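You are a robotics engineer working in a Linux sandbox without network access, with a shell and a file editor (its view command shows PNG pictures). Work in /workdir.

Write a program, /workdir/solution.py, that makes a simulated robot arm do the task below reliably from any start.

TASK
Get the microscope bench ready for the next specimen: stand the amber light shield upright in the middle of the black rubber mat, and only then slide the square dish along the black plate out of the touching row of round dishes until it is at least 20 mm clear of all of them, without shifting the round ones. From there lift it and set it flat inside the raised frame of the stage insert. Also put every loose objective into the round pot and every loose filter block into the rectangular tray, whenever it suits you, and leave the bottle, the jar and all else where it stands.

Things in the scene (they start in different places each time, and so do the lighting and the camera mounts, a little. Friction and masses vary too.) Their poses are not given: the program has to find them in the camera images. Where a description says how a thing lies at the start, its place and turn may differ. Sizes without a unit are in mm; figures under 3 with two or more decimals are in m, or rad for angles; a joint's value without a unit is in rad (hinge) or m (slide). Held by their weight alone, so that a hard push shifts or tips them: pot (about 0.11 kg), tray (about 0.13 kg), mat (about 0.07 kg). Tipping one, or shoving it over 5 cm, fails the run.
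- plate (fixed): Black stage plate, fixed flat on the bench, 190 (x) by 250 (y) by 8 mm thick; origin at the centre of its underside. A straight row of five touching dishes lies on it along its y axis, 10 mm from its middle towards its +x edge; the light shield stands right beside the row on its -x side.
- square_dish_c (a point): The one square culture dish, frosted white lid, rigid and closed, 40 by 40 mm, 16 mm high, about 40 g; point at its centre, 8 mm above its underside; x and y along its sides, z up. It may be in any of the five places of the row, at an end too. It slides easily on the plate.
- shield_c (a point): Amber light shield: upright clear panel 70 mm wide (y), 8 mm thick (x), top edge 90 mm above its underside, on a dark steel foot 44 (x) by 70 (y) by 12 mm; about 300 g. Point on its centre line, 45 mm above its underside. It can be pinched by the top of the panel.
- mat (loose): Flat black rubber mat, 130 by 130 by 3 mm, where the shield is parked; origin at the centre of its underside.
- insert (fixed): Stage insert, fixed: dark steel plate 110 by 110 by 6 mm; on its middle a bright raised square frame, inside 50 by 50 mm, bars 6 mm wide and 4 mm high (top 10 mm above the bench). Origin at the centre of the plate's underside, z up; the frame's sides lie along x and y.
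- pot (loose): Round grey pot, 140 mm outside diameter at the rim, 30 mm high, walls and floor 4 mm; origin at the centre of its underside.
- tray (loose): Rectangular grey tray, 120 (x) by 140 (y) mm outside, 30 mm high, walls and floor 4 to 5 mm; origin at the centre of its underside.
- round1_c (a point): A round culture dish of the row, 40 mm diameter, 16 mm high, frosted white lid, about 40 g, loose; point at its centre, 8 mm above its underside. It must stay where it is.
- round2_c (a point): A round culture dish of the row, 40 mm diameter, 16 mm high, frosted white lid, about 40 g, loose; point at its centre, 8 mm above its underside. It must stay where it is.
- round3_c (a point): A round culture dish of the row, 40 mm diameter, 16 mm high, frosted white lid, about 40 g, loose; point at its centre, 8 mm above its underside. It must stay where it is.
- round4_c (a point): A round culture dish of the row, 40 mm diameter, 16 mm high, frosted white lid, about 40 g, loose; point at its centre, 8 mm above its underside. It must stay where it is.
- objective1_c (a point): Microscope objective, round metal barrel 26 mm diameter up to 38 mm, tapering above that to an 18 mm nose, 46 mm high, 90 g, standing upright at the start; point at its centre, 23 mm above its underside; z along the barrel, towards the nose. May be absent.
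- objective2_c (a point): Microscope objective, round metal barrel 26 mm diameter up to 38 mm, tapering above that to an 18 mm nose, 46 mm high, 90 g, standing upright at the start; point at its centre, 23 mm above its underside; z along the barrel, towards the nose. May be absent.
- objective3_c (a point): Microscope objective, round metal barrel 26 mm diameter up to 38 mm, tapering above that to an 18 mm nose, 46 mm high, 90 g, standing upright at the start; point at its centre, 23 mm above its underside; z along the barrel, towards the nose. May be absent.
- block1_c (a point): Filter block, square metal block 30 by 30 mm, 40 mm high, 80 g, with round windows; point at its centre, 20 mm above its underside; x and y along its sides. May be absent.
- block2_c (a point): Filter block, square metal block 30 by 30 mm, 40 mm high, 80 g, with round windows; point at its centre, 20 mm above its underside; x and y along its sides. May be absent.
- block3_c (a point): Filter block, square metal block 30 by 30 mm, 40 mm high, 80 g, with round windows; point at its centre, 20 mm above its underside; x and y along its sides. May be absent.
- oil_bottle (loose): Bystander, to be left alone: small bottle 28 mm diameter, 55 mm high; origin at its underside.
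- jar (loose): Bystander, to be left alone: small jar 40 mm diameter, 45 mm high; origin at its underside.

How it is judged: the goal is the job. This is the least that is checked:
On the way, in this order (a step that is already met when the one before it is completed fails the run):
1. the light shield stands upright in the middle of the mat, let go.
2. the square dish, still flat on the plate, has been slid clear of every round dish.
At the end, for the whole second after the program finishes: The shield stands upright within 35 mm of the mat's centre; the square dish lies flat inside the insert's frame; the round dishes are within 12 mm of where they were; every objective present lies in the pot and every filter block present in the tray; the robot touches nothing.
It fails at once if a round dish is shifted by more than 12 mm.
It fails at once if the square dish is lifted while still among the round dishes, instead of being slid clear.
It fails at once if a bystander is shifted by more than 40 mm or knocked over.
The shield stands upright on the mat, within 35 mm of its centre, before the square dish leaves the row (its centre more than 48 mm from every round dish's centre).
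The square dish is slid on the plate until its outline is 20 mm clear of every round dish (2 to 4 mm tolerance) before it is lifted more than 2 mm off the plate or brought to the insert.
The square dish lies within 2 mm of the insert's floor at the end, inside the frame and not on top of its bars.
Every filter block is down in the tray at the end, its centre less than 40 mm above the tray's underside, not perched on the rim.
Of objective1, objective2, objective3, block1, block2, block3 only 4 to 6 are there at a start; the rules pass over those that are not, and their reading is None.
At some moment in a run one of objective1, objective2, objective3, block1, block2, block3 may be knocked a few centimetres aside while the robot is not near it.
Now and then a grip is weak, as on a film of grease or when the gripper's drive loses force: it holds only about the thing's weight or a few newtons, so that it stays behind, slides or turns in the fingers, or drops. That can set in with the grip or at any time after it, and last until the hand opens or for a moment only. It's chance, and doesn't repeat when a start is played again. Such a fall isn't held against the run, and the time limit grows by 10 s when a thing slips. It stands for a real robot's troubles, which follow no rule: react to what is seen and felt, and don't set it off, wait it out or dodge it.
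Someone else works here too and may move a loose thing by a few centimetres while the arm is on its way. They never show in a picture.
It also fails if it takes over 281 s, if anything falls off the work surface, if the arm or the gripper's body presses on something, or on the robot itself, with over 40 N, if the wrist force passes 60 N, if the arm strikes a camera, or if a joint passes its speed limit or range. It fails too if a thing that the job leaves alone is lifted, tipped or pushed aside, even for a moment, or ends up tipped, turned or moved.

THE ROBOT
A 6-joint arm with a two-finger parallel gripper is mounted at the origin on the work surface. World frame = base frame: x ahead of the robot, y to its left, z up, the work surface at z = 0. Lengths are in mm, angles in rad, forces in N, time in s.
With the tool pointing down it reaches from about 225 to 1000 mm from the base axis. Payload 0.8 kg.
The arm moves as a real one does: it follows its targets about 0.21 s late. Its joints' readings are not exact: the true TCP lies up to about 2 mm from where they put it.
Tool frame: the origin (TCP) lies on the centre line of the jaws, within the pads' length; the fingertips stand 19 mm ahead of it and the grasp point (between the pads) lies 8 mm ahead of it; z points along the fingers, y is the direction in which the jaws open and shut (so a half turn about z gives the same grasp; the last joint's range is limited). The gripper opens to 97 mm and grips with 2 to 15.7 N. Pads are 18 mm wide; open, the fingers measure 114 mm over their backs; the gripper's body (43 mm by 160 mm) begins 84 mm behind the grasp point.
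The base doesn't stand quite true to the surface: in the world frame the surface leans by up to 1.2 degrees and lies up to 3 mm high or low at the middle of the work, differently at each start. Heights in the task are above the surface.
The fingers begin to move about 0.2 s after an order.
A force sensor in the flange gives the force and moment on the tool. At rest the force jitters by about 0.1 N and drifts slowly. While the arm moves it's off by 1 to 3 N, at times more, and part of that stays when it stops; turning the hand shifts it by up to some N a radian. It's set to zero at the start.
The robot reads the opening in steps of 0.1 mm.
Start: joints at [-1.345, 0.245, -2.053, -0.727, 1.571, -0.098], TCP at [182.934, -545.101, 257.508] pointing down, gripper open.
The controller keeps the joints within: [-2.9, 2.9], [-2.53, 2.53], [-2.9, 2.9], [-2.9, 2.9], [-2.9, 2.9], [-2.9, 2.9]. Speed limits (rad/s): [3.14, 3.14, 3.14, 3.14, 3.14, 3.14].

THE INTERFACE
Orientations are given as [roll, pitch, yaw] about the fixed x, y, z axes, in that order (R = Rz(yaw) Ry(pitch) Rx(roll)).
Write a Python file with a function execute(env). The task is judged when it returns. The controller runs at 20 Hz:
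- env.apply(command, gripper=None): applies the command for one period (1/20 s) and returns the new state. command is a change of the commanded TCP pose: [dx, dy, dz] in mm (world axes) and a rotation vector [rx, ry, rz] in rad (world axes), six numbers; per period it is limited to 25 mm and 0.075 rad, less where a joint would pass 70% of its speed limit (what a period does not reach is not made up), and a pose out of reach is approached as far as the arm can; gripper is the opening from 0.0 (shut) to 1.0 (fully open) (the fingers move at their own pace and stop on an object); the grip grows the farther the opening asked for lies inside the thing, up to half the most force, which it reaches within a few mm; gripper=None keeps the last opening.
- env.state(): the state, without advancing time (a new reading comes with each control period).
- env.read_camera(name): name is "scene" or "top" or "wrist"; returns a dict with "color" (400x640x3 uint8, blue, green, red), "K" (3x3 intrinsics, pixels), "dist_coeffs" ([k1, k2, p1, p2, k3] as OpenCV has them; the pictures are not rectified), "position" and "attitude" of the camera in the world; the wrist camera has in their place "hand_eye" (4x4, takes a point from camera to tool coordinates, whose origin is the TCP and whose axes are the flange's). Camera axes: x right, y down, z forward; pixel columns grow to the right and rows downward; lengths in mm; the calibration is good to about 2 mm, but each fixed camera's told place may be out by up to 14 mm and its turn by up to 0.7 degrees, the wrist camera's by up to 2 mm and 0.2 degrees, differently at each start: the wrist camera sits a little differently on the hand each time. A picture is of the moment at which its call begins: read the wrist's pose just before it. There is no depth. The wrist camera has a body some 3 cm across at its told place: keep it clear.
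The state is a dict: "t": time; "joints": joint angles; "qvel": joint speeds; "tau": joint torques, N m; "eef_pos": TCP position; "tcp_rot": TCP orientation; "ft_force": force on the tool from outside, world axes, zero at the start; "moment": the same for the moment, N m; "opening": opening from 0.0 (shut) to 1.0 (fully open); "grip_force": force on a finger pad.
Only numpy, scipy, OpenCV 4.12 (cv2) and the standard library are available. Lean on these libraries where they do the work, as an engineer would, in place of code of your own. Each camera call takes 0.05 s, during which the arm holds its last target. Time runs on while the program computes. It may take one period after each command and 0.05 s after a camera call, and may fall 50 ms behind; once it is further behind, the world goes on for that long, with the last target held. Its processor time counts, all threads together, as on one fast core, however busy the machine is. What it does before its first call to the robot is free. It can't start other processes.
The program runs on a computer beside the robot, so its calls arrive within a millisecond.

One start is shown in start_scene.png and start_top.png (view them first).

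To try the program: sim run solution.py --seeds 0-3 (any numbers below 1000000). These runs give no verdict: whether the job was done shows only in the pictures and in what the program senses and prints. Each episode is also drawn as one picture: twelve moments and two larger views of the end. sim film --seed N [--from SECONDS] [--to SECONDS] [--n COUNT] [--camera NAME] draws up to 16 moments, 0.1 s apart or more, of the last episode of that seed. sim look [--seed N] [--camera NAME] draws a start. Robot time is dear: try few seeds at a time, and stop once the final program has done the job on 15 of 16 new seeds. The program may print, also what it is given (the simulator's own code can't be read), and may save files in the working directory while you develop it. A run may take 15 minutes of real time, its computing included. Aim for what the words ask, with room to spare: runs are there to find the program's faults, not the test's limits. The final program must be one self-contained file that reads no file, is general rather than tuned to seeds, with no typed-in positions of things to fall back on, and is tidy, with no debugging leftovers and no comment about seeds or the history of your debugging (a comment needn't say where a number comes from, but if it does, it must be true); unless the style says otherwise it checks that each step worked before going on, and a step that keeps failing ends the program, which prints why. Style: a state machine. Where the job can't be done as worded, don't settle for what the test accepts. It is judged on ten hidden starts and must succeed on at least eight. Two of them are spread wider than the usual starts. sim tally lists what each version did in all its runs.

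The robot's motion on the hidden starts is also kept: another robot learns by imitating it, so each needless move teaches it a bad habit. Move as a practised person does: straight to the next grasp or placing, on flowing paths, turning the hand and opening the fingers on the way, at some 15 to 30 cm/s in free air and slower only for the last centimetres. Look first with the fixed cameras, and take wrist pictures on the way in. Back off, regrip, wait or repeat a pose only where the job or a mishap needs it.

View /workdir/start_scene.png

View /workdir/start_top.png

```bash
cd /workdir; ls -la; sim --help; sim run --help; sim look --help; sim film --help; nproc; python3 -V
```

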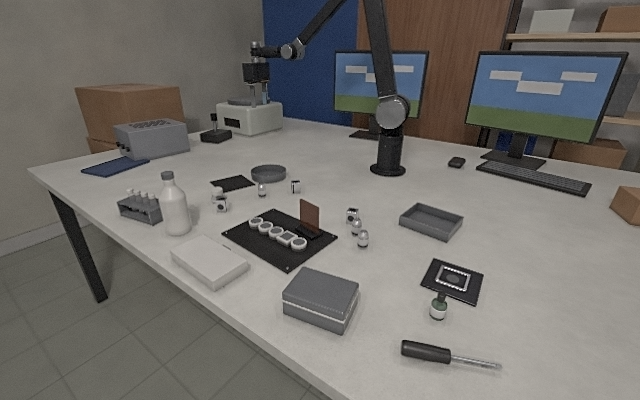

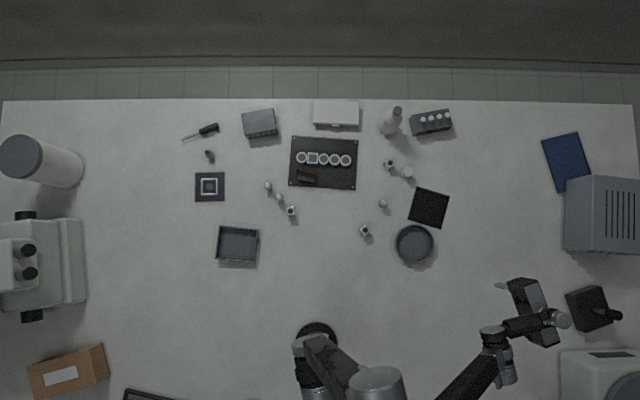

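```text
total 672
drwxr-xr-x  3 agent agent   4096 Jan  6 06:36 .
drwxr-xr-x 23 root  root    4096 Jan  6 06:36 ..
drwxr-xr-x  2 agent agent   4096 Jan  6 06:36 pics
-rw-r--r--  1 agent agent 345962 Jan  1  1970 start_scene.png
-rw-r--r--  1 agent agent 326020 Jan  1  1970 start_top.png
usage: sim [-h] {run,look,film,tally} ...

positional arguments:
  {run,look,film,tally}

options:
  -h, --help            show this help message and exit
usage: sim run [-h] [--seeds SEEDS] [--film] program

positional arguments:
  program

options:
  -h, --help     show this help message and exit
  --seeds SEEDS
  --film
usage: sim look [-h] [--seed SEED] [--camera CAMERA]

options:
  -h, --help       show this help message and exit
  --seed SEED
  --camera CAMERA
usage: sim film [-h] [--seed SEED] [--from START] [--to STOP] [--n N]
                [--camera CAMERA]

options:
  -h, --help       show this help message and exit
  --seed SEED
  --from START
  --to STOP
  --n N
  --camera CAMERA
4
Python 3.13.15
```

```bash
cd /workdir; mkdir -p d; cat > probe.py <<'E'
import numpy as np, cv2, pickle, time, os
def execute(env):
    s=env.state(); print(s)
    out={}
    for n in ('scene','top','wrist'):
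        c=env.read_camera(n); out[n]=c
        print(n,{k:v for k,v in c.items() if k!='color'})
    out['s']=s
    k=len([f for f in os.listdir('d') if f.startswith('p')])
    pickle.dump(out,open('d/p%d.pkl'%k,'wb'))
E
sim run probe.py --seeds 0; ls d pics; python3 -c "import cv2,scipy,numpy;print(cv2.__version__,scipy.__version__,numpy.__version__)"; sim tally
```

```bash
cd /workdir; sim look --seed 1 --camera top;sim look --seed 1 --camera wrist; sim look --seed 2; ls -la pics
```

```text
seed 0: ran (1.45 s)
  peaks (forces smoothed over 0.04 s; joint_speed as a share of its limit): {'wrist_N': 0.01, 'joint_speed': 0.0}
  printed:
    {'t': 0.0, 'joints': array([-1.34540024,  0.24578801, -2.05319985, -0.7261567 ,  1.57080039,
           -0.09841032]), 'qvel': array([ 0.00057512, -0.0001536 , -0.00158333,  0.00065073, -0.00082345,
            0.00017588]), 'tau': array([-5.37266958e-02, -1.82485668e+01,  1.01346698e+01, -1.50260227e+00,
           -1.64649557e-03,  3.01580419e-03]), 'eef_pos': array([ 182.83095331, -544.65188159,  256.74564076]), 'tcp_rot': array([-3.14138868e+00,  2.02459079e-03, -1.24698972e+00]), 'ft_force': array([0., 0., 0.]), 'moment': array([-8.50271696e-05, -1.19635944e-03,  7.23690267e-04]), 'grip_force': 0.0, 'opening': 0.9995443247721624}
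    scene {'K': array([[297.08184397,   0.        , 318.39690962],
           [  0.        , 297.08184397, 199.10068576],
           [  0.        ,   0.        ,   1.        ]]), 'dist_coeffs': array([-0.01707782,  0.        ,  0.        ,  0.        ,  0.        ]), 'position': array([1138.56588207,  445.35917106,  478.12098829]), 'attitude': array([-2.06245041, -0.02397013,  2.18463862])}
    top {'K': array([[334.09730583,   0.        , 319.35134824],
           [  0.        , 334.09730583, 204.77556313],
           [  0.        ,   0.        ,   1.        ]]), 'dist_coeffs': array([-0.04067749,  0.        ,  0.        ,  0.        ,  0.        ]), 'position': array([ 376.75354963,  -18.30869675, 1200.07616161]), 'attitude': array([-3.01894319,  0.00976487, -1.58381906])}
    wrist {'K': array([[331.44875457,   0.        , 314.08085538],
           [  0.        , 331.44875457, 198.14135526],
           [  0.        ,   0.        ,   1.        ]]), 'dist_coeffs': array([-0.06029782,  0.        ,  0.        ,  0.        ,  0.        ]), 'hand_eye': array([[ 2.98554993e-04, -9.65668616e-01, -2.59776893e-01,
             7.08689079e+01],
           [ 9.99999681e-01,  9.56800588e-05,  7.93602794e-04,
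             1.88854317e+01],
           [-7.41501844e-04, -2.59777047e-01,  9.65668336e-01,
            -1.32605853e+02],
           [ 0.00000000e+00,  0.00000000e+00,  0.00000000e+00,
             1.00000000e+00]])}
1 run
d:
p0.pkl

pics:
4.12.0 1.16.1 2.3.5
version 1, probe.py: 1 runs, on seeds 0; peak wrist force 0 N, highest fall 0 mm, largest shift of a thing to be left alone 0 mm
The program as it stands hasn't run.
```

```text
picture: /workdir/pics/look_1.png
picture: /workdir/pics/look_2.png
picture: /workdir/pics/look_3.png
total 960
drwxr-xr-x 2 agent agent   4096 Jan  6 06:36 .
drwxr-xr-x 4 agent agent   4096 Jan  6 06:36 ..
-rw-r--r-- 1 agent agent 325120 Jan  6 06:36 look_1.png
-rw-r--r-- 1 agent agent 293858 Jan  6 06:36 look_2.png
-rw-r--r-- 1 agent agent 349950 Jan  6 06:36 look_3.png
```

View /workdir/pics/look_1.png

View /workdir/pics/look_2.png

View /workdir/pics/look_3.png

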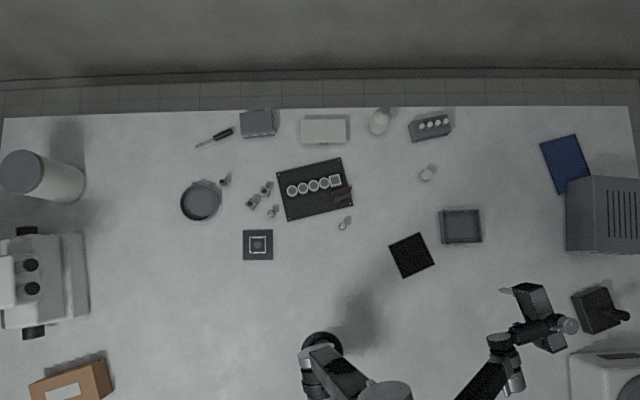

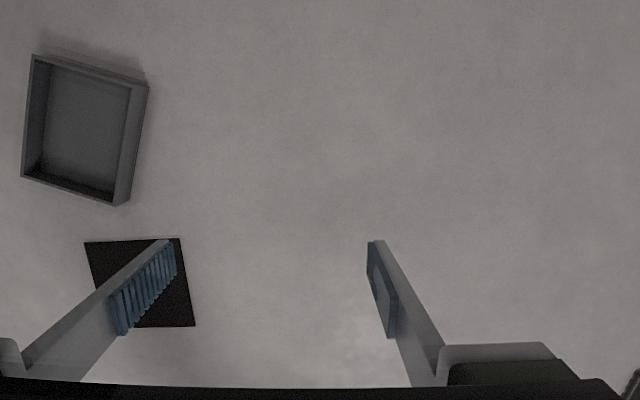

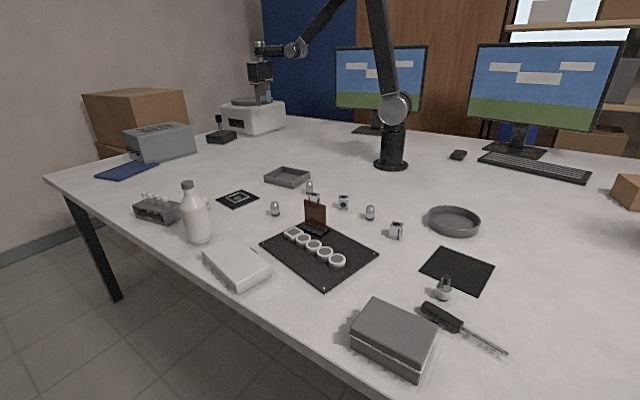

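```bash
cd /workdir; rm d/*; cat > probe.py <<'E'
import numpy as np, cv2, pickle, time, os
from scipy.spatial.transform import Rotation as Rot
def execute(env):
    s=env.state()
    out={'w':[],'log':[]}
    for n in ('scene','top'):
        out[n]=env.read_camera(n)
    p=s['eef_pos'].copy(); R=Rot.from_euler('xyz',s['tcp_rot'])
    def snap():
        s=env.state(); c=env.read_camera('wrist'); out['w'].append((s,c))
    def go(q,yaw,T,g=None,every=0):
        nonlocal p,R
        q=np.array(q,float); R1=Rot.from_euler('xyz',[np.pi,0,yaw]); rv=(R1*R.inv()).as_rotvec()
        n=int(T*20); u0=0
        for i in range(1,n+1):
            x=i/n; u=x*x*(3-2*x)
            s=env.apply(np.r_[(q-p)*(u-u0),rv*(u-u0)],g); u0=u
            out['log'].append((p+(q-p)*u,s))
            if every and i%every==0: snap()
        p=q;R=R1
    snap()
    go([580,0,270],0,3.2,every=12)
    go([580,0,270],0,.6); snap()
    go([520,200,170],0.4,1.6,0.6,every=16)
    go([520,200,170],0.4,.5); snap()
    go([580,0,170],0,1.4,every=14)
    go([520,-200,170],-0.4,1.4,every=14)
    go([520,-200,170],-0.4,.5); snap()
    k=len([f for f in os.listdir('d') if f.startswith('p')])
    pickle.dump(out,open('d/p%d.pkl'%k,'wb'))
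E
time sim run probe.py --seeds 0-5; ls d pics
python3 - <<'E'
import pickle,cv2,numpy as np
D=[pickle.load(open(f'd/p{i}.pkl','rb')) for i in range(6)]
cv2.imwrite('a.png',np.vstack([np.hstack([d['top']['color'],d['scene']['color'],d['w'][6][1]['color']]) for d in D[:3]]))
cv2.imwrite('b.png',np.vstack([np.hstack([d['top']['color'],d['scene']['color'],d['w'][6][1]['color']]) for d in D[3:]]))
E
```

```text
seed 0: ran (11.35 s)
  peaks (forces smoothed over 0.04 s; joint_speed as a share of its limit): {'wrist_N': 0.56, 'joint_speed': 0.21}
seed 1: ran (11.35 s)
  peaks (forces smoothed over 0.04 s; joint_speed as a share of its limit): {'wrist_N': 0.56, 'joint_speed': 0.21}
seed 2: ran (11.35 s)
  peaks (forces smoothed over 0.04 s; joint_speed as a share of its limit): {'wrist_N': 0.57, 'joint_speed': 0.21}
seed 3: ran (11.35 s)
  peaks (forces smoothed over 0.04 s; joint_speed as a share of its limit): {'wrist_N': 0.56, 'joint_speed': 0.21}; upsets: ['mat was moved 25 mm at 5.2 s']
seed 4: ran (11.35 s)
  peaks (forces smoothed over 0.04 s; joint_speed as a share of its limit): {'wrist_N': 0.57, 'joint_speed': 0.21}
seed 5: ran (11.35 s)
  peaks (forces smoothed over 0.04 s; joint_speed as a share of its limit): {'wrist_N': 0.56, 'joint_speed': 0.21}
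seed 0 drawn, picture: /workdir/pics/film_7_0.png
seed 1 drawn, picture: /workdir/pics/film_7_1.png
seed 2 drawn, picture: /workdir/pics/film_7_2.png
seed 3 drawn, picture: /workdir/pics/film_7_3.png
seed 4 drawn, picture: /workdir/pics/film_7_4.png
seed 5 drawn, picture: /workdir/pics/film_7_5.png
6 run
d:
p0.pkl
p1.pkl
p2.pkl
p3.pkl
p4.pkl
p5.pkl

pics:
film_7_0.png
film_7_1.png
film_7_2.png
film_7_3.png
film_7_4.png
film_7_5.png
look_1.png
look_2.png
look_3.png

real	0m25.698s
user	0m0.031s
sys	0m0.000s
```

View /workdir/a.png

View /workdir/b.png

View /workdir/pics/film_7_0.png

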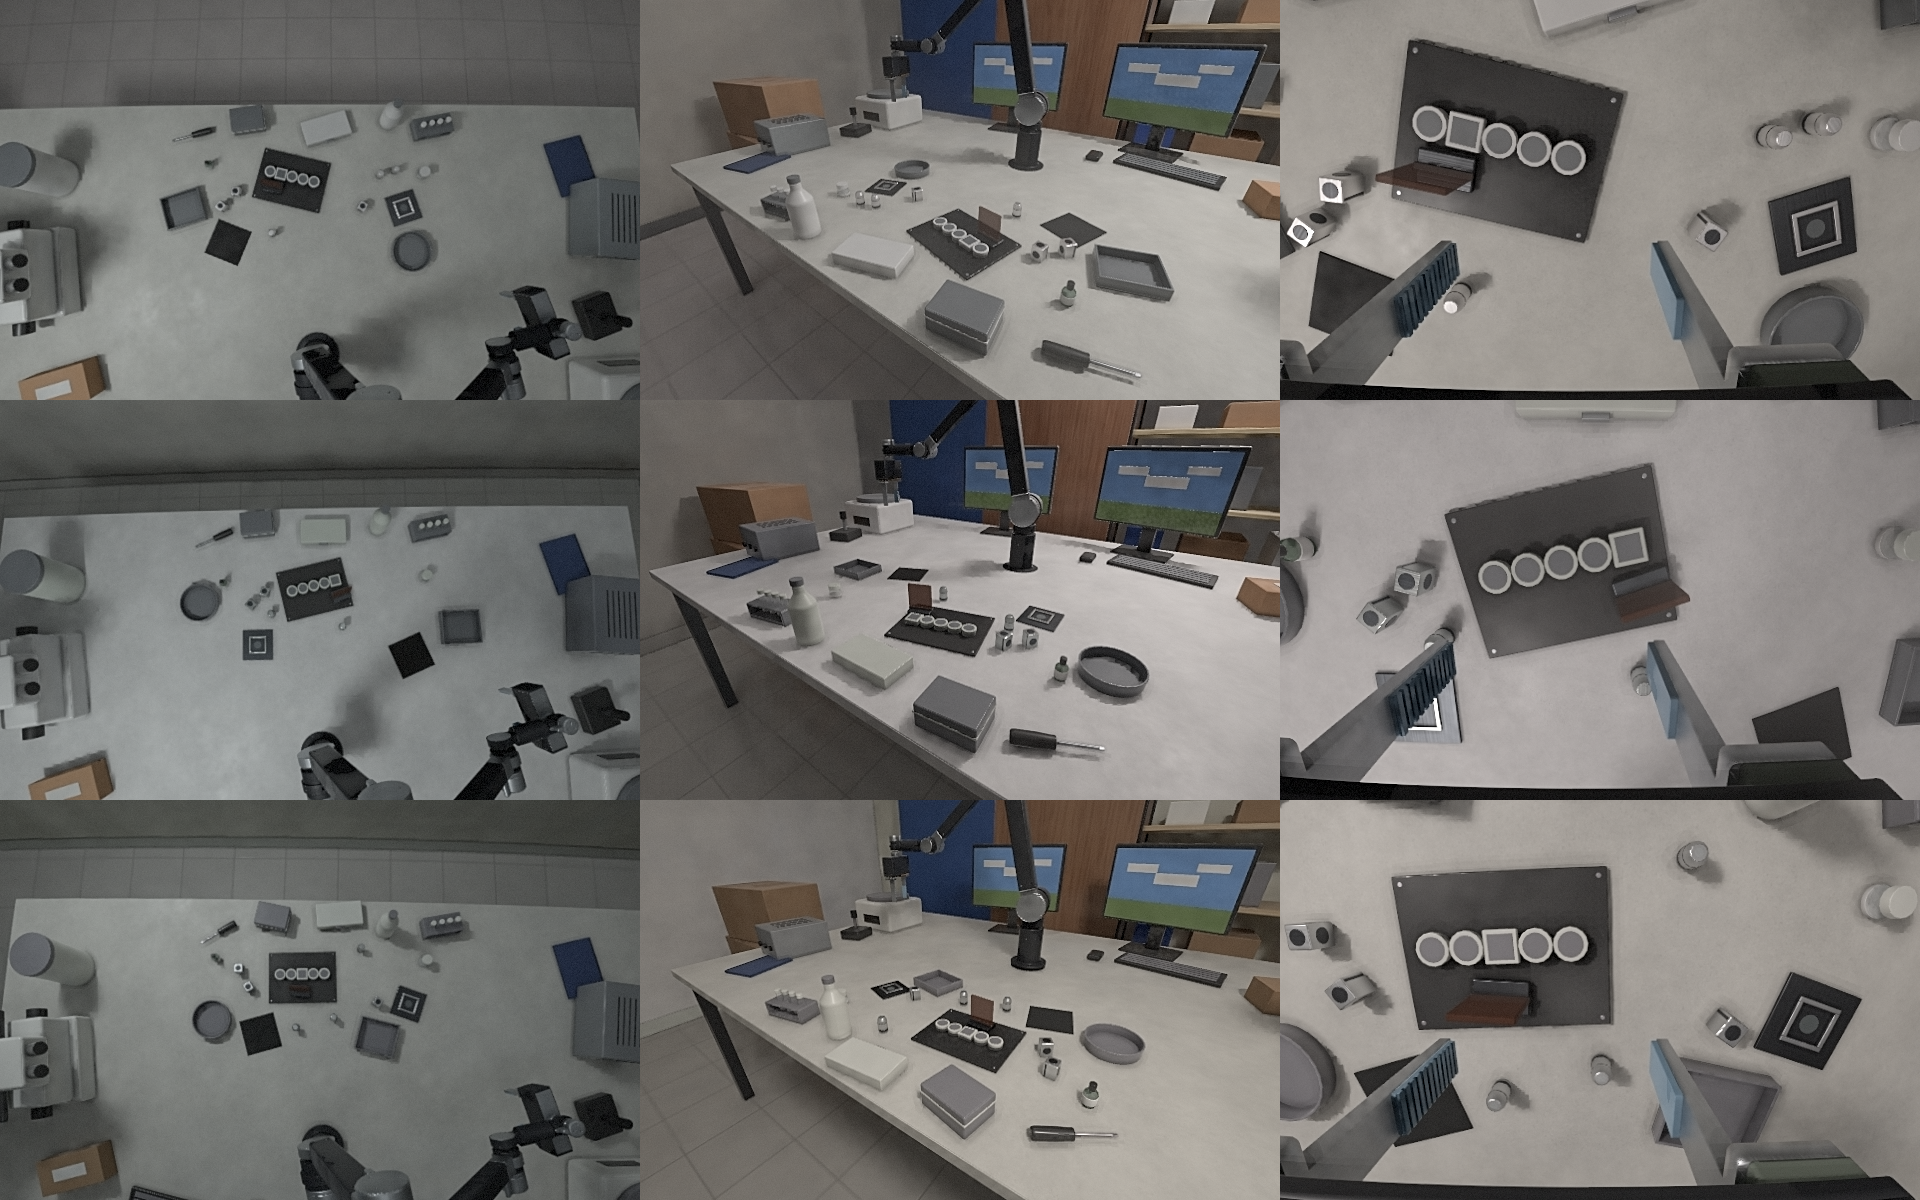

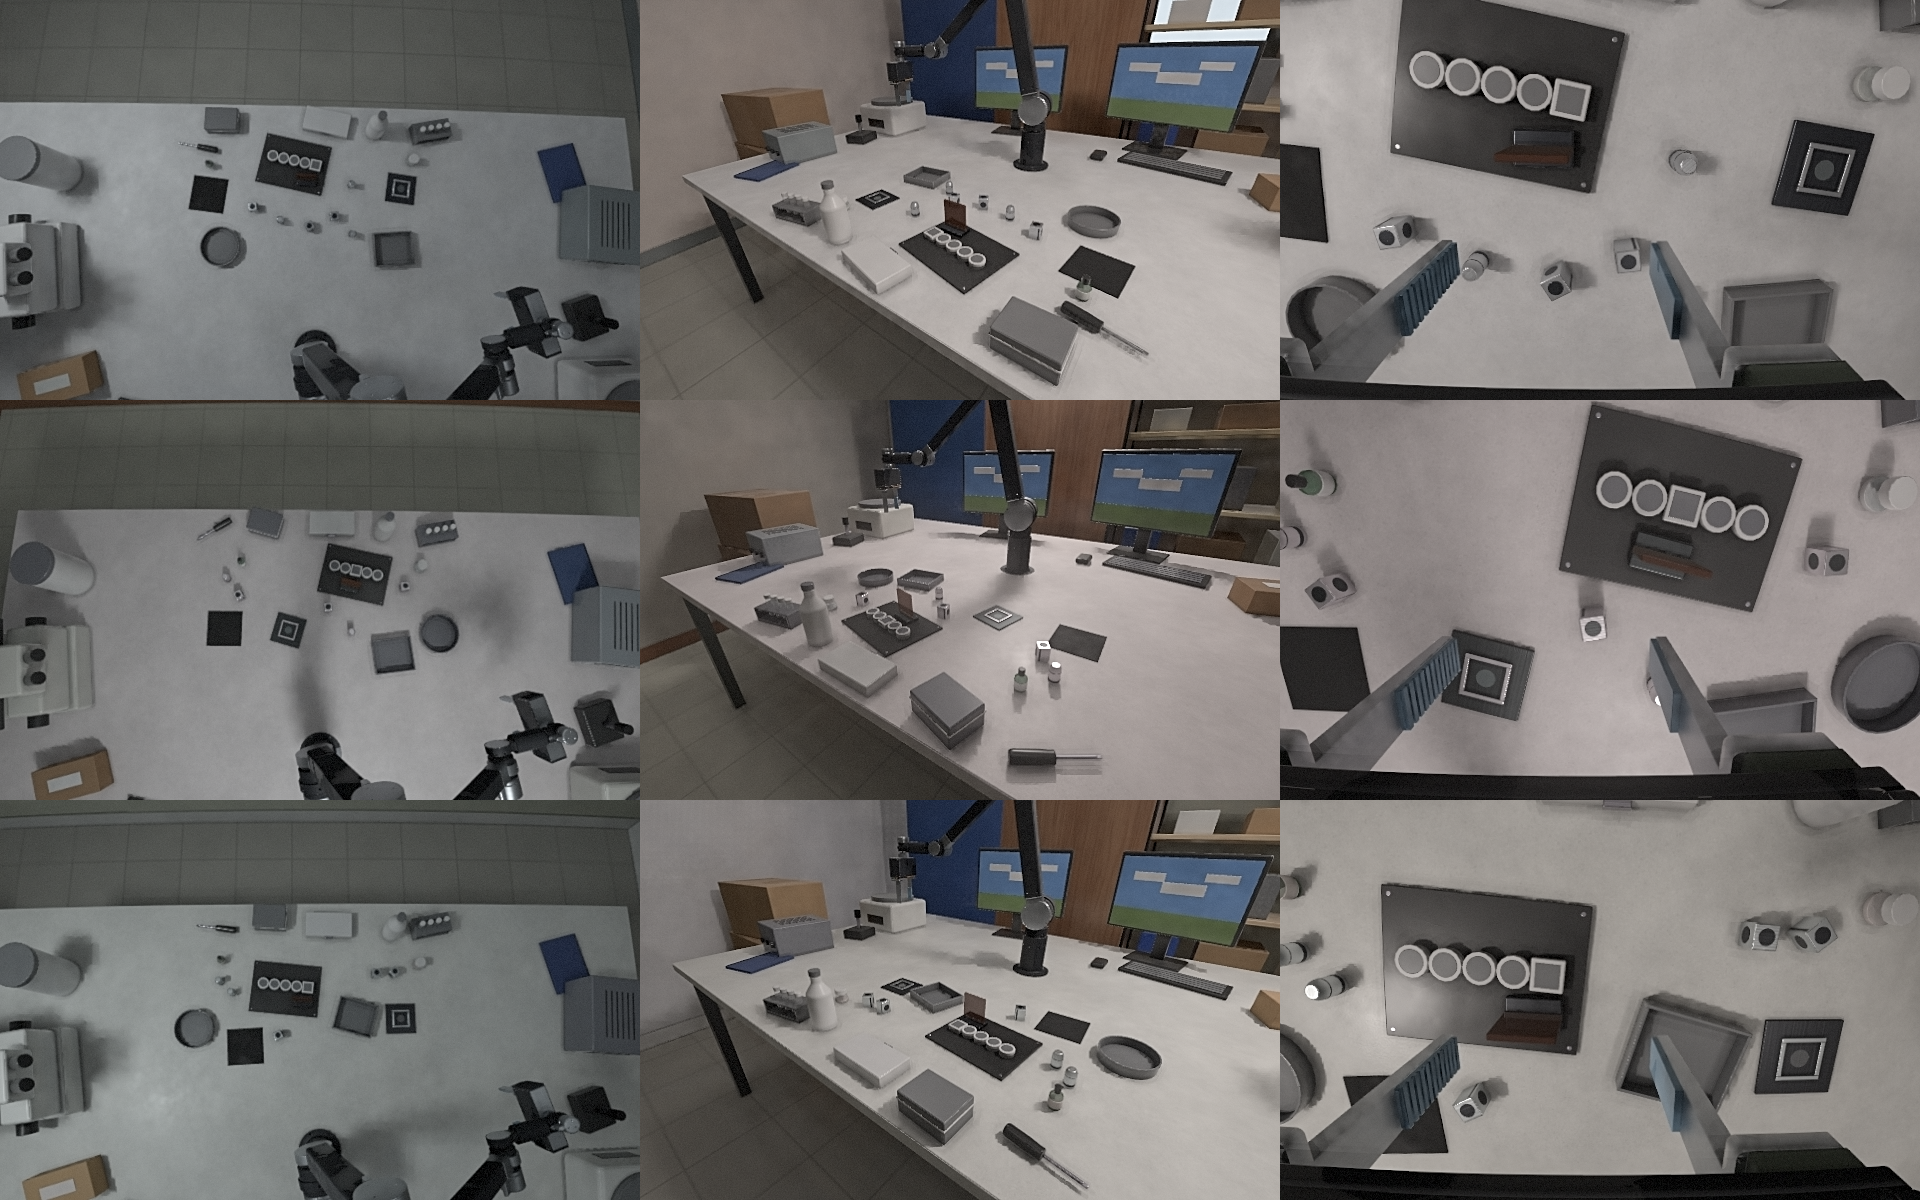

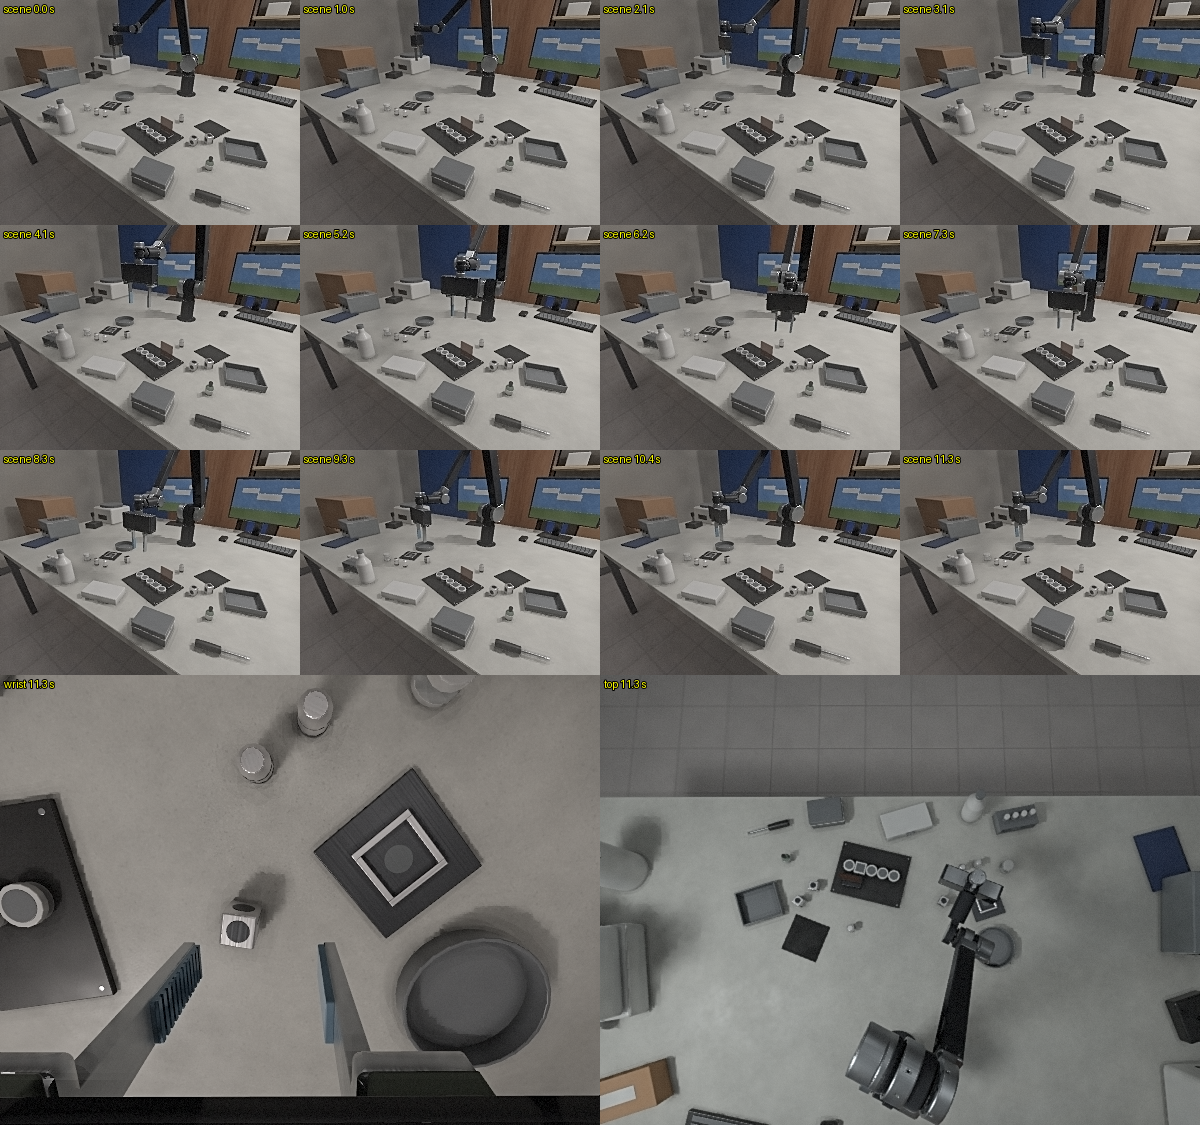

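```bash
cd /workdir; python3 - <<'E'
import pickle,cv2,numpy as np
D=[pickle.load(open(f'd/p{i}.pkl','rb')) for i in range(6)]
print(len(D[0]['w']))
for s,c in D[0]['w']: print(round(s['t'],2),s['eef_pos'].round(1),s['tcp_rot'].round(3), s['ft_force'].round(2))
cv2.imwrite('a.png',np.vstack([np.hstack([d['w'][k][1]['color'] for k in (3,9,12)]) for d in (D[0],D[1],D[5])]))
cv2.imwrite('b.png',np.vstack([np.hstack([cv2.resize(d['top']['color'][100:290,160:490],None,fx=3,fy=3,interpolation=cv2.INTER_CUBIC),cv2.resize(d['scene']['color'][140:330,170:500],None,fx=3,fy=3,interpolation=cv2.INTER_CUBIC)]) for d in (D[0],D[5])]))
for i,(p,s) in enumerate(D[0]['log'][:80:3]): print(round(s['t'],2),p.round(1),s['eef_pos'].round(1))
for d in D: print(d['top']['position'],d['scene']['position'],d['w'][0][1]['hand_eye'][:3,3], d['w'][0][1]['K'][0], d['w'][6][0]['eef_pos'])
E
```

View /workdir/a.png

View /workdir/b.png

```text
15
0.1 [ 182.8 -544.7  256.7] [-3.141e+00  2.000e-03 -1.247e+00] [-0.   -0.14  0.06]
0.75 [ 200.7 -521.6  258.7] [ 3.141e+00 -1.000e-03 -1.192e+00] [-2.15 -0.71  0.48]
1.4 [ 275.7 -419.3  260.9] [ 3.141e+00 -1.000e-03 -9.580e-01] [-2.64  1.94 -0.84]
2.05 [ 381.8 -275.3  265.1] [ 3.141 -0.006 -0.623] [-3.16 -0.73  0.24]
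2.7 [ 482.9 -128.   269.1] [ 3.141 -0.006 -0.29 ] [-7.31 -1.05 -1.63]
3.35 [559.1 -25.5 271.6] [ 3.141 -0.005 -0.058] [-8.67 -4.73  0.09]
4.2 [580.   -0.6 270.8] [ 3.141e+00 -2.000e-03 -0.000e+00] [-8.83 -3.54 -0.05]
5.05 [561.7  63.5 239.1] [ 3.141e+00 -3.000e-03  1.270e-01] [-8.9  -5.36 -0.6 ]
5.9 [523.5 188.6 176.1] [ 3.141e+00 -1.000e-03  3.780e-01] [-9.68 -7.93  0.6 ]
6.45 [520.3 199.3 171. ] [ 3.141e+00 -2.000e-03  4.000e-01] [-9.14 -6.65 -0.32]
7.2 [537.4 141.2 169.8] [ 3.142 -0.     0.285] [-9.67 -5.01  0.04]
7.95 [574.3  13.9 169.8] [ 3.142 -0.     0.029] [-9.26 -3.65  0.43]
8.7 [563.6 -59.7 169.3] [-3.142e+00  1.000e-03 -1.180e-01] [-8.08 -3.49  0.52]
9.45 [ 524.6 -186.7  169.6] [-3.142  0.    -0.372] [-6.47 -1.49  0.5 ]
10.0 [ 519.9 -199.9  170.5] [ 3.142e+00 -1.000e-03 -3.990e-01] [-6.3  -1.82  0.12]
0.2 [ 183.1 -544.3  256.8] [ 182.8 -544.6  256.7]
0.35 [ 187.3 -538.5  256.9] [ 182.8 -544.6  256.7]
0.5 [ 196.  -526.5  257.2] [ 185.5 -543.3  259. ]
0.65 [ 208.9 -508.9  257.6] [ 193.2 -532.3  259. ]
0.85 [ 225.3 -486.4  258.2] [ 209.5 -509.3  258.8]
1.0 [ 244.9 -459.6  258.8] [ 222.2 -492.1  259.2]
1.15 [ 267.1 -429.1  259.6] [ 239.4 -468.6  259.5]
1.3 [ 291.4 -395.8  260.4] [ 260.3 -440.2  260.3]
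1.5 [ 317.3 -360.3  261.2] [ 291.4 -397.7  261.4]
1.65 [ 344.4 -323.1  262.1] [ 311.7 -369.7  262.1]
1.8 [ 372.1 -285.1  263.1] [ 336.2 -336.6  263. ]
1.95 [ 400.  -246.8  264. ] [ 363.3 -300.3  264.2]
2.15 [ 427.6 -209.   264.9] [ 398.5 -249.9  264.8]
2.3 [ 454.3 -172.3  265.8] [ 417.6 -217.5  265.3]
2.45 [ 479.8 -137.4  266.7] [ 441.9 -184.3  267.5]
2.6 [ 503.4 -105.   267.4] [ 466.8 -150.1  268.5]
2.8 [524.8 -75.7 268.2] [ 497.9 -107.4  269.7]
2.95 [543.3 -50.3 268.8] [515.  -83.2 270.3]
3.1 [558.6 -29.3 269.3] [532.5 -59.2 271.1]
3.25 [570.2 -13.5 269.7] [548.6 -37.5 271.6]
3.45 [577.5  -3.5 269.9] [567.4 -16.  271.2]
3.6 [580.   0. 270.] [574.6  -7.1 270.6]
3.75 [580.   0. 270.] [578.4  -2.5 270.7]
3.9 [580.   0. 270.] [579.6  -1.  270.7]
4.05 [580.   0. 270.] [579.9  -0.7 270.8]
4.2 [580.   0. 270.] [580.   -0.6 270.8]
4.4 [578.5   4.9 267.5] [ 5.801e+02 -3.000e-01  2.707e+02]
[ 376.75354963  -18.30869675 1200.07616161] [1138.56588207  445.35917106  478.12098829] [  70.86890787   18.88543169 -132.60585251] [331.44875457   0.         314.08085538] [580.02411597  -0.58488623 270.78315697]
[ 369.03924962    9.97371639 1214.51827066] [1151.57413545  432.03567165  413.42126707] [  70.86918283   18.88321018 -132.60944186] [331.44875457   0.         314.08085538] [580.03657948  -0.58712522 270.79123761]
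[ 355.2011642    -1.56879723 1220.59349361] [1147.90306484  446.99676528  463.47068677] [  70.86774217   18.88371396 -132.60813561] [331.44875457   0.         314.08085538] [580.01139741  -0.58947104 270.79238219]
[ 363.06907634    4.76138999 1225.52782938] [1153.54092633  456.97852898  456.5776837 ] [  70.86392771   18.87966892 -132.61316731] [331.44875457   0.         314.08085538] [580.01484083  -0.58527365 270.7893119 ]
[ 365.91005519   -1.33465963 1216.85485274] [1159.02447695  473.8872858   450.57077139] [  70.87088809   18.88345247 -132.60967059] [331.44875457   0.         314.08085538] [580.02837764  -0.58653924 270.79247384]
[ 363.48737977   -2.77763769 1201.40596314] [1148.70999379  435.66544857  459.65106669] [  70.86367189   18.88105917 -132.61087847] [331.44875457   0.         314.08085538] [580.0243586   -0.60120723 270.80126865]
```

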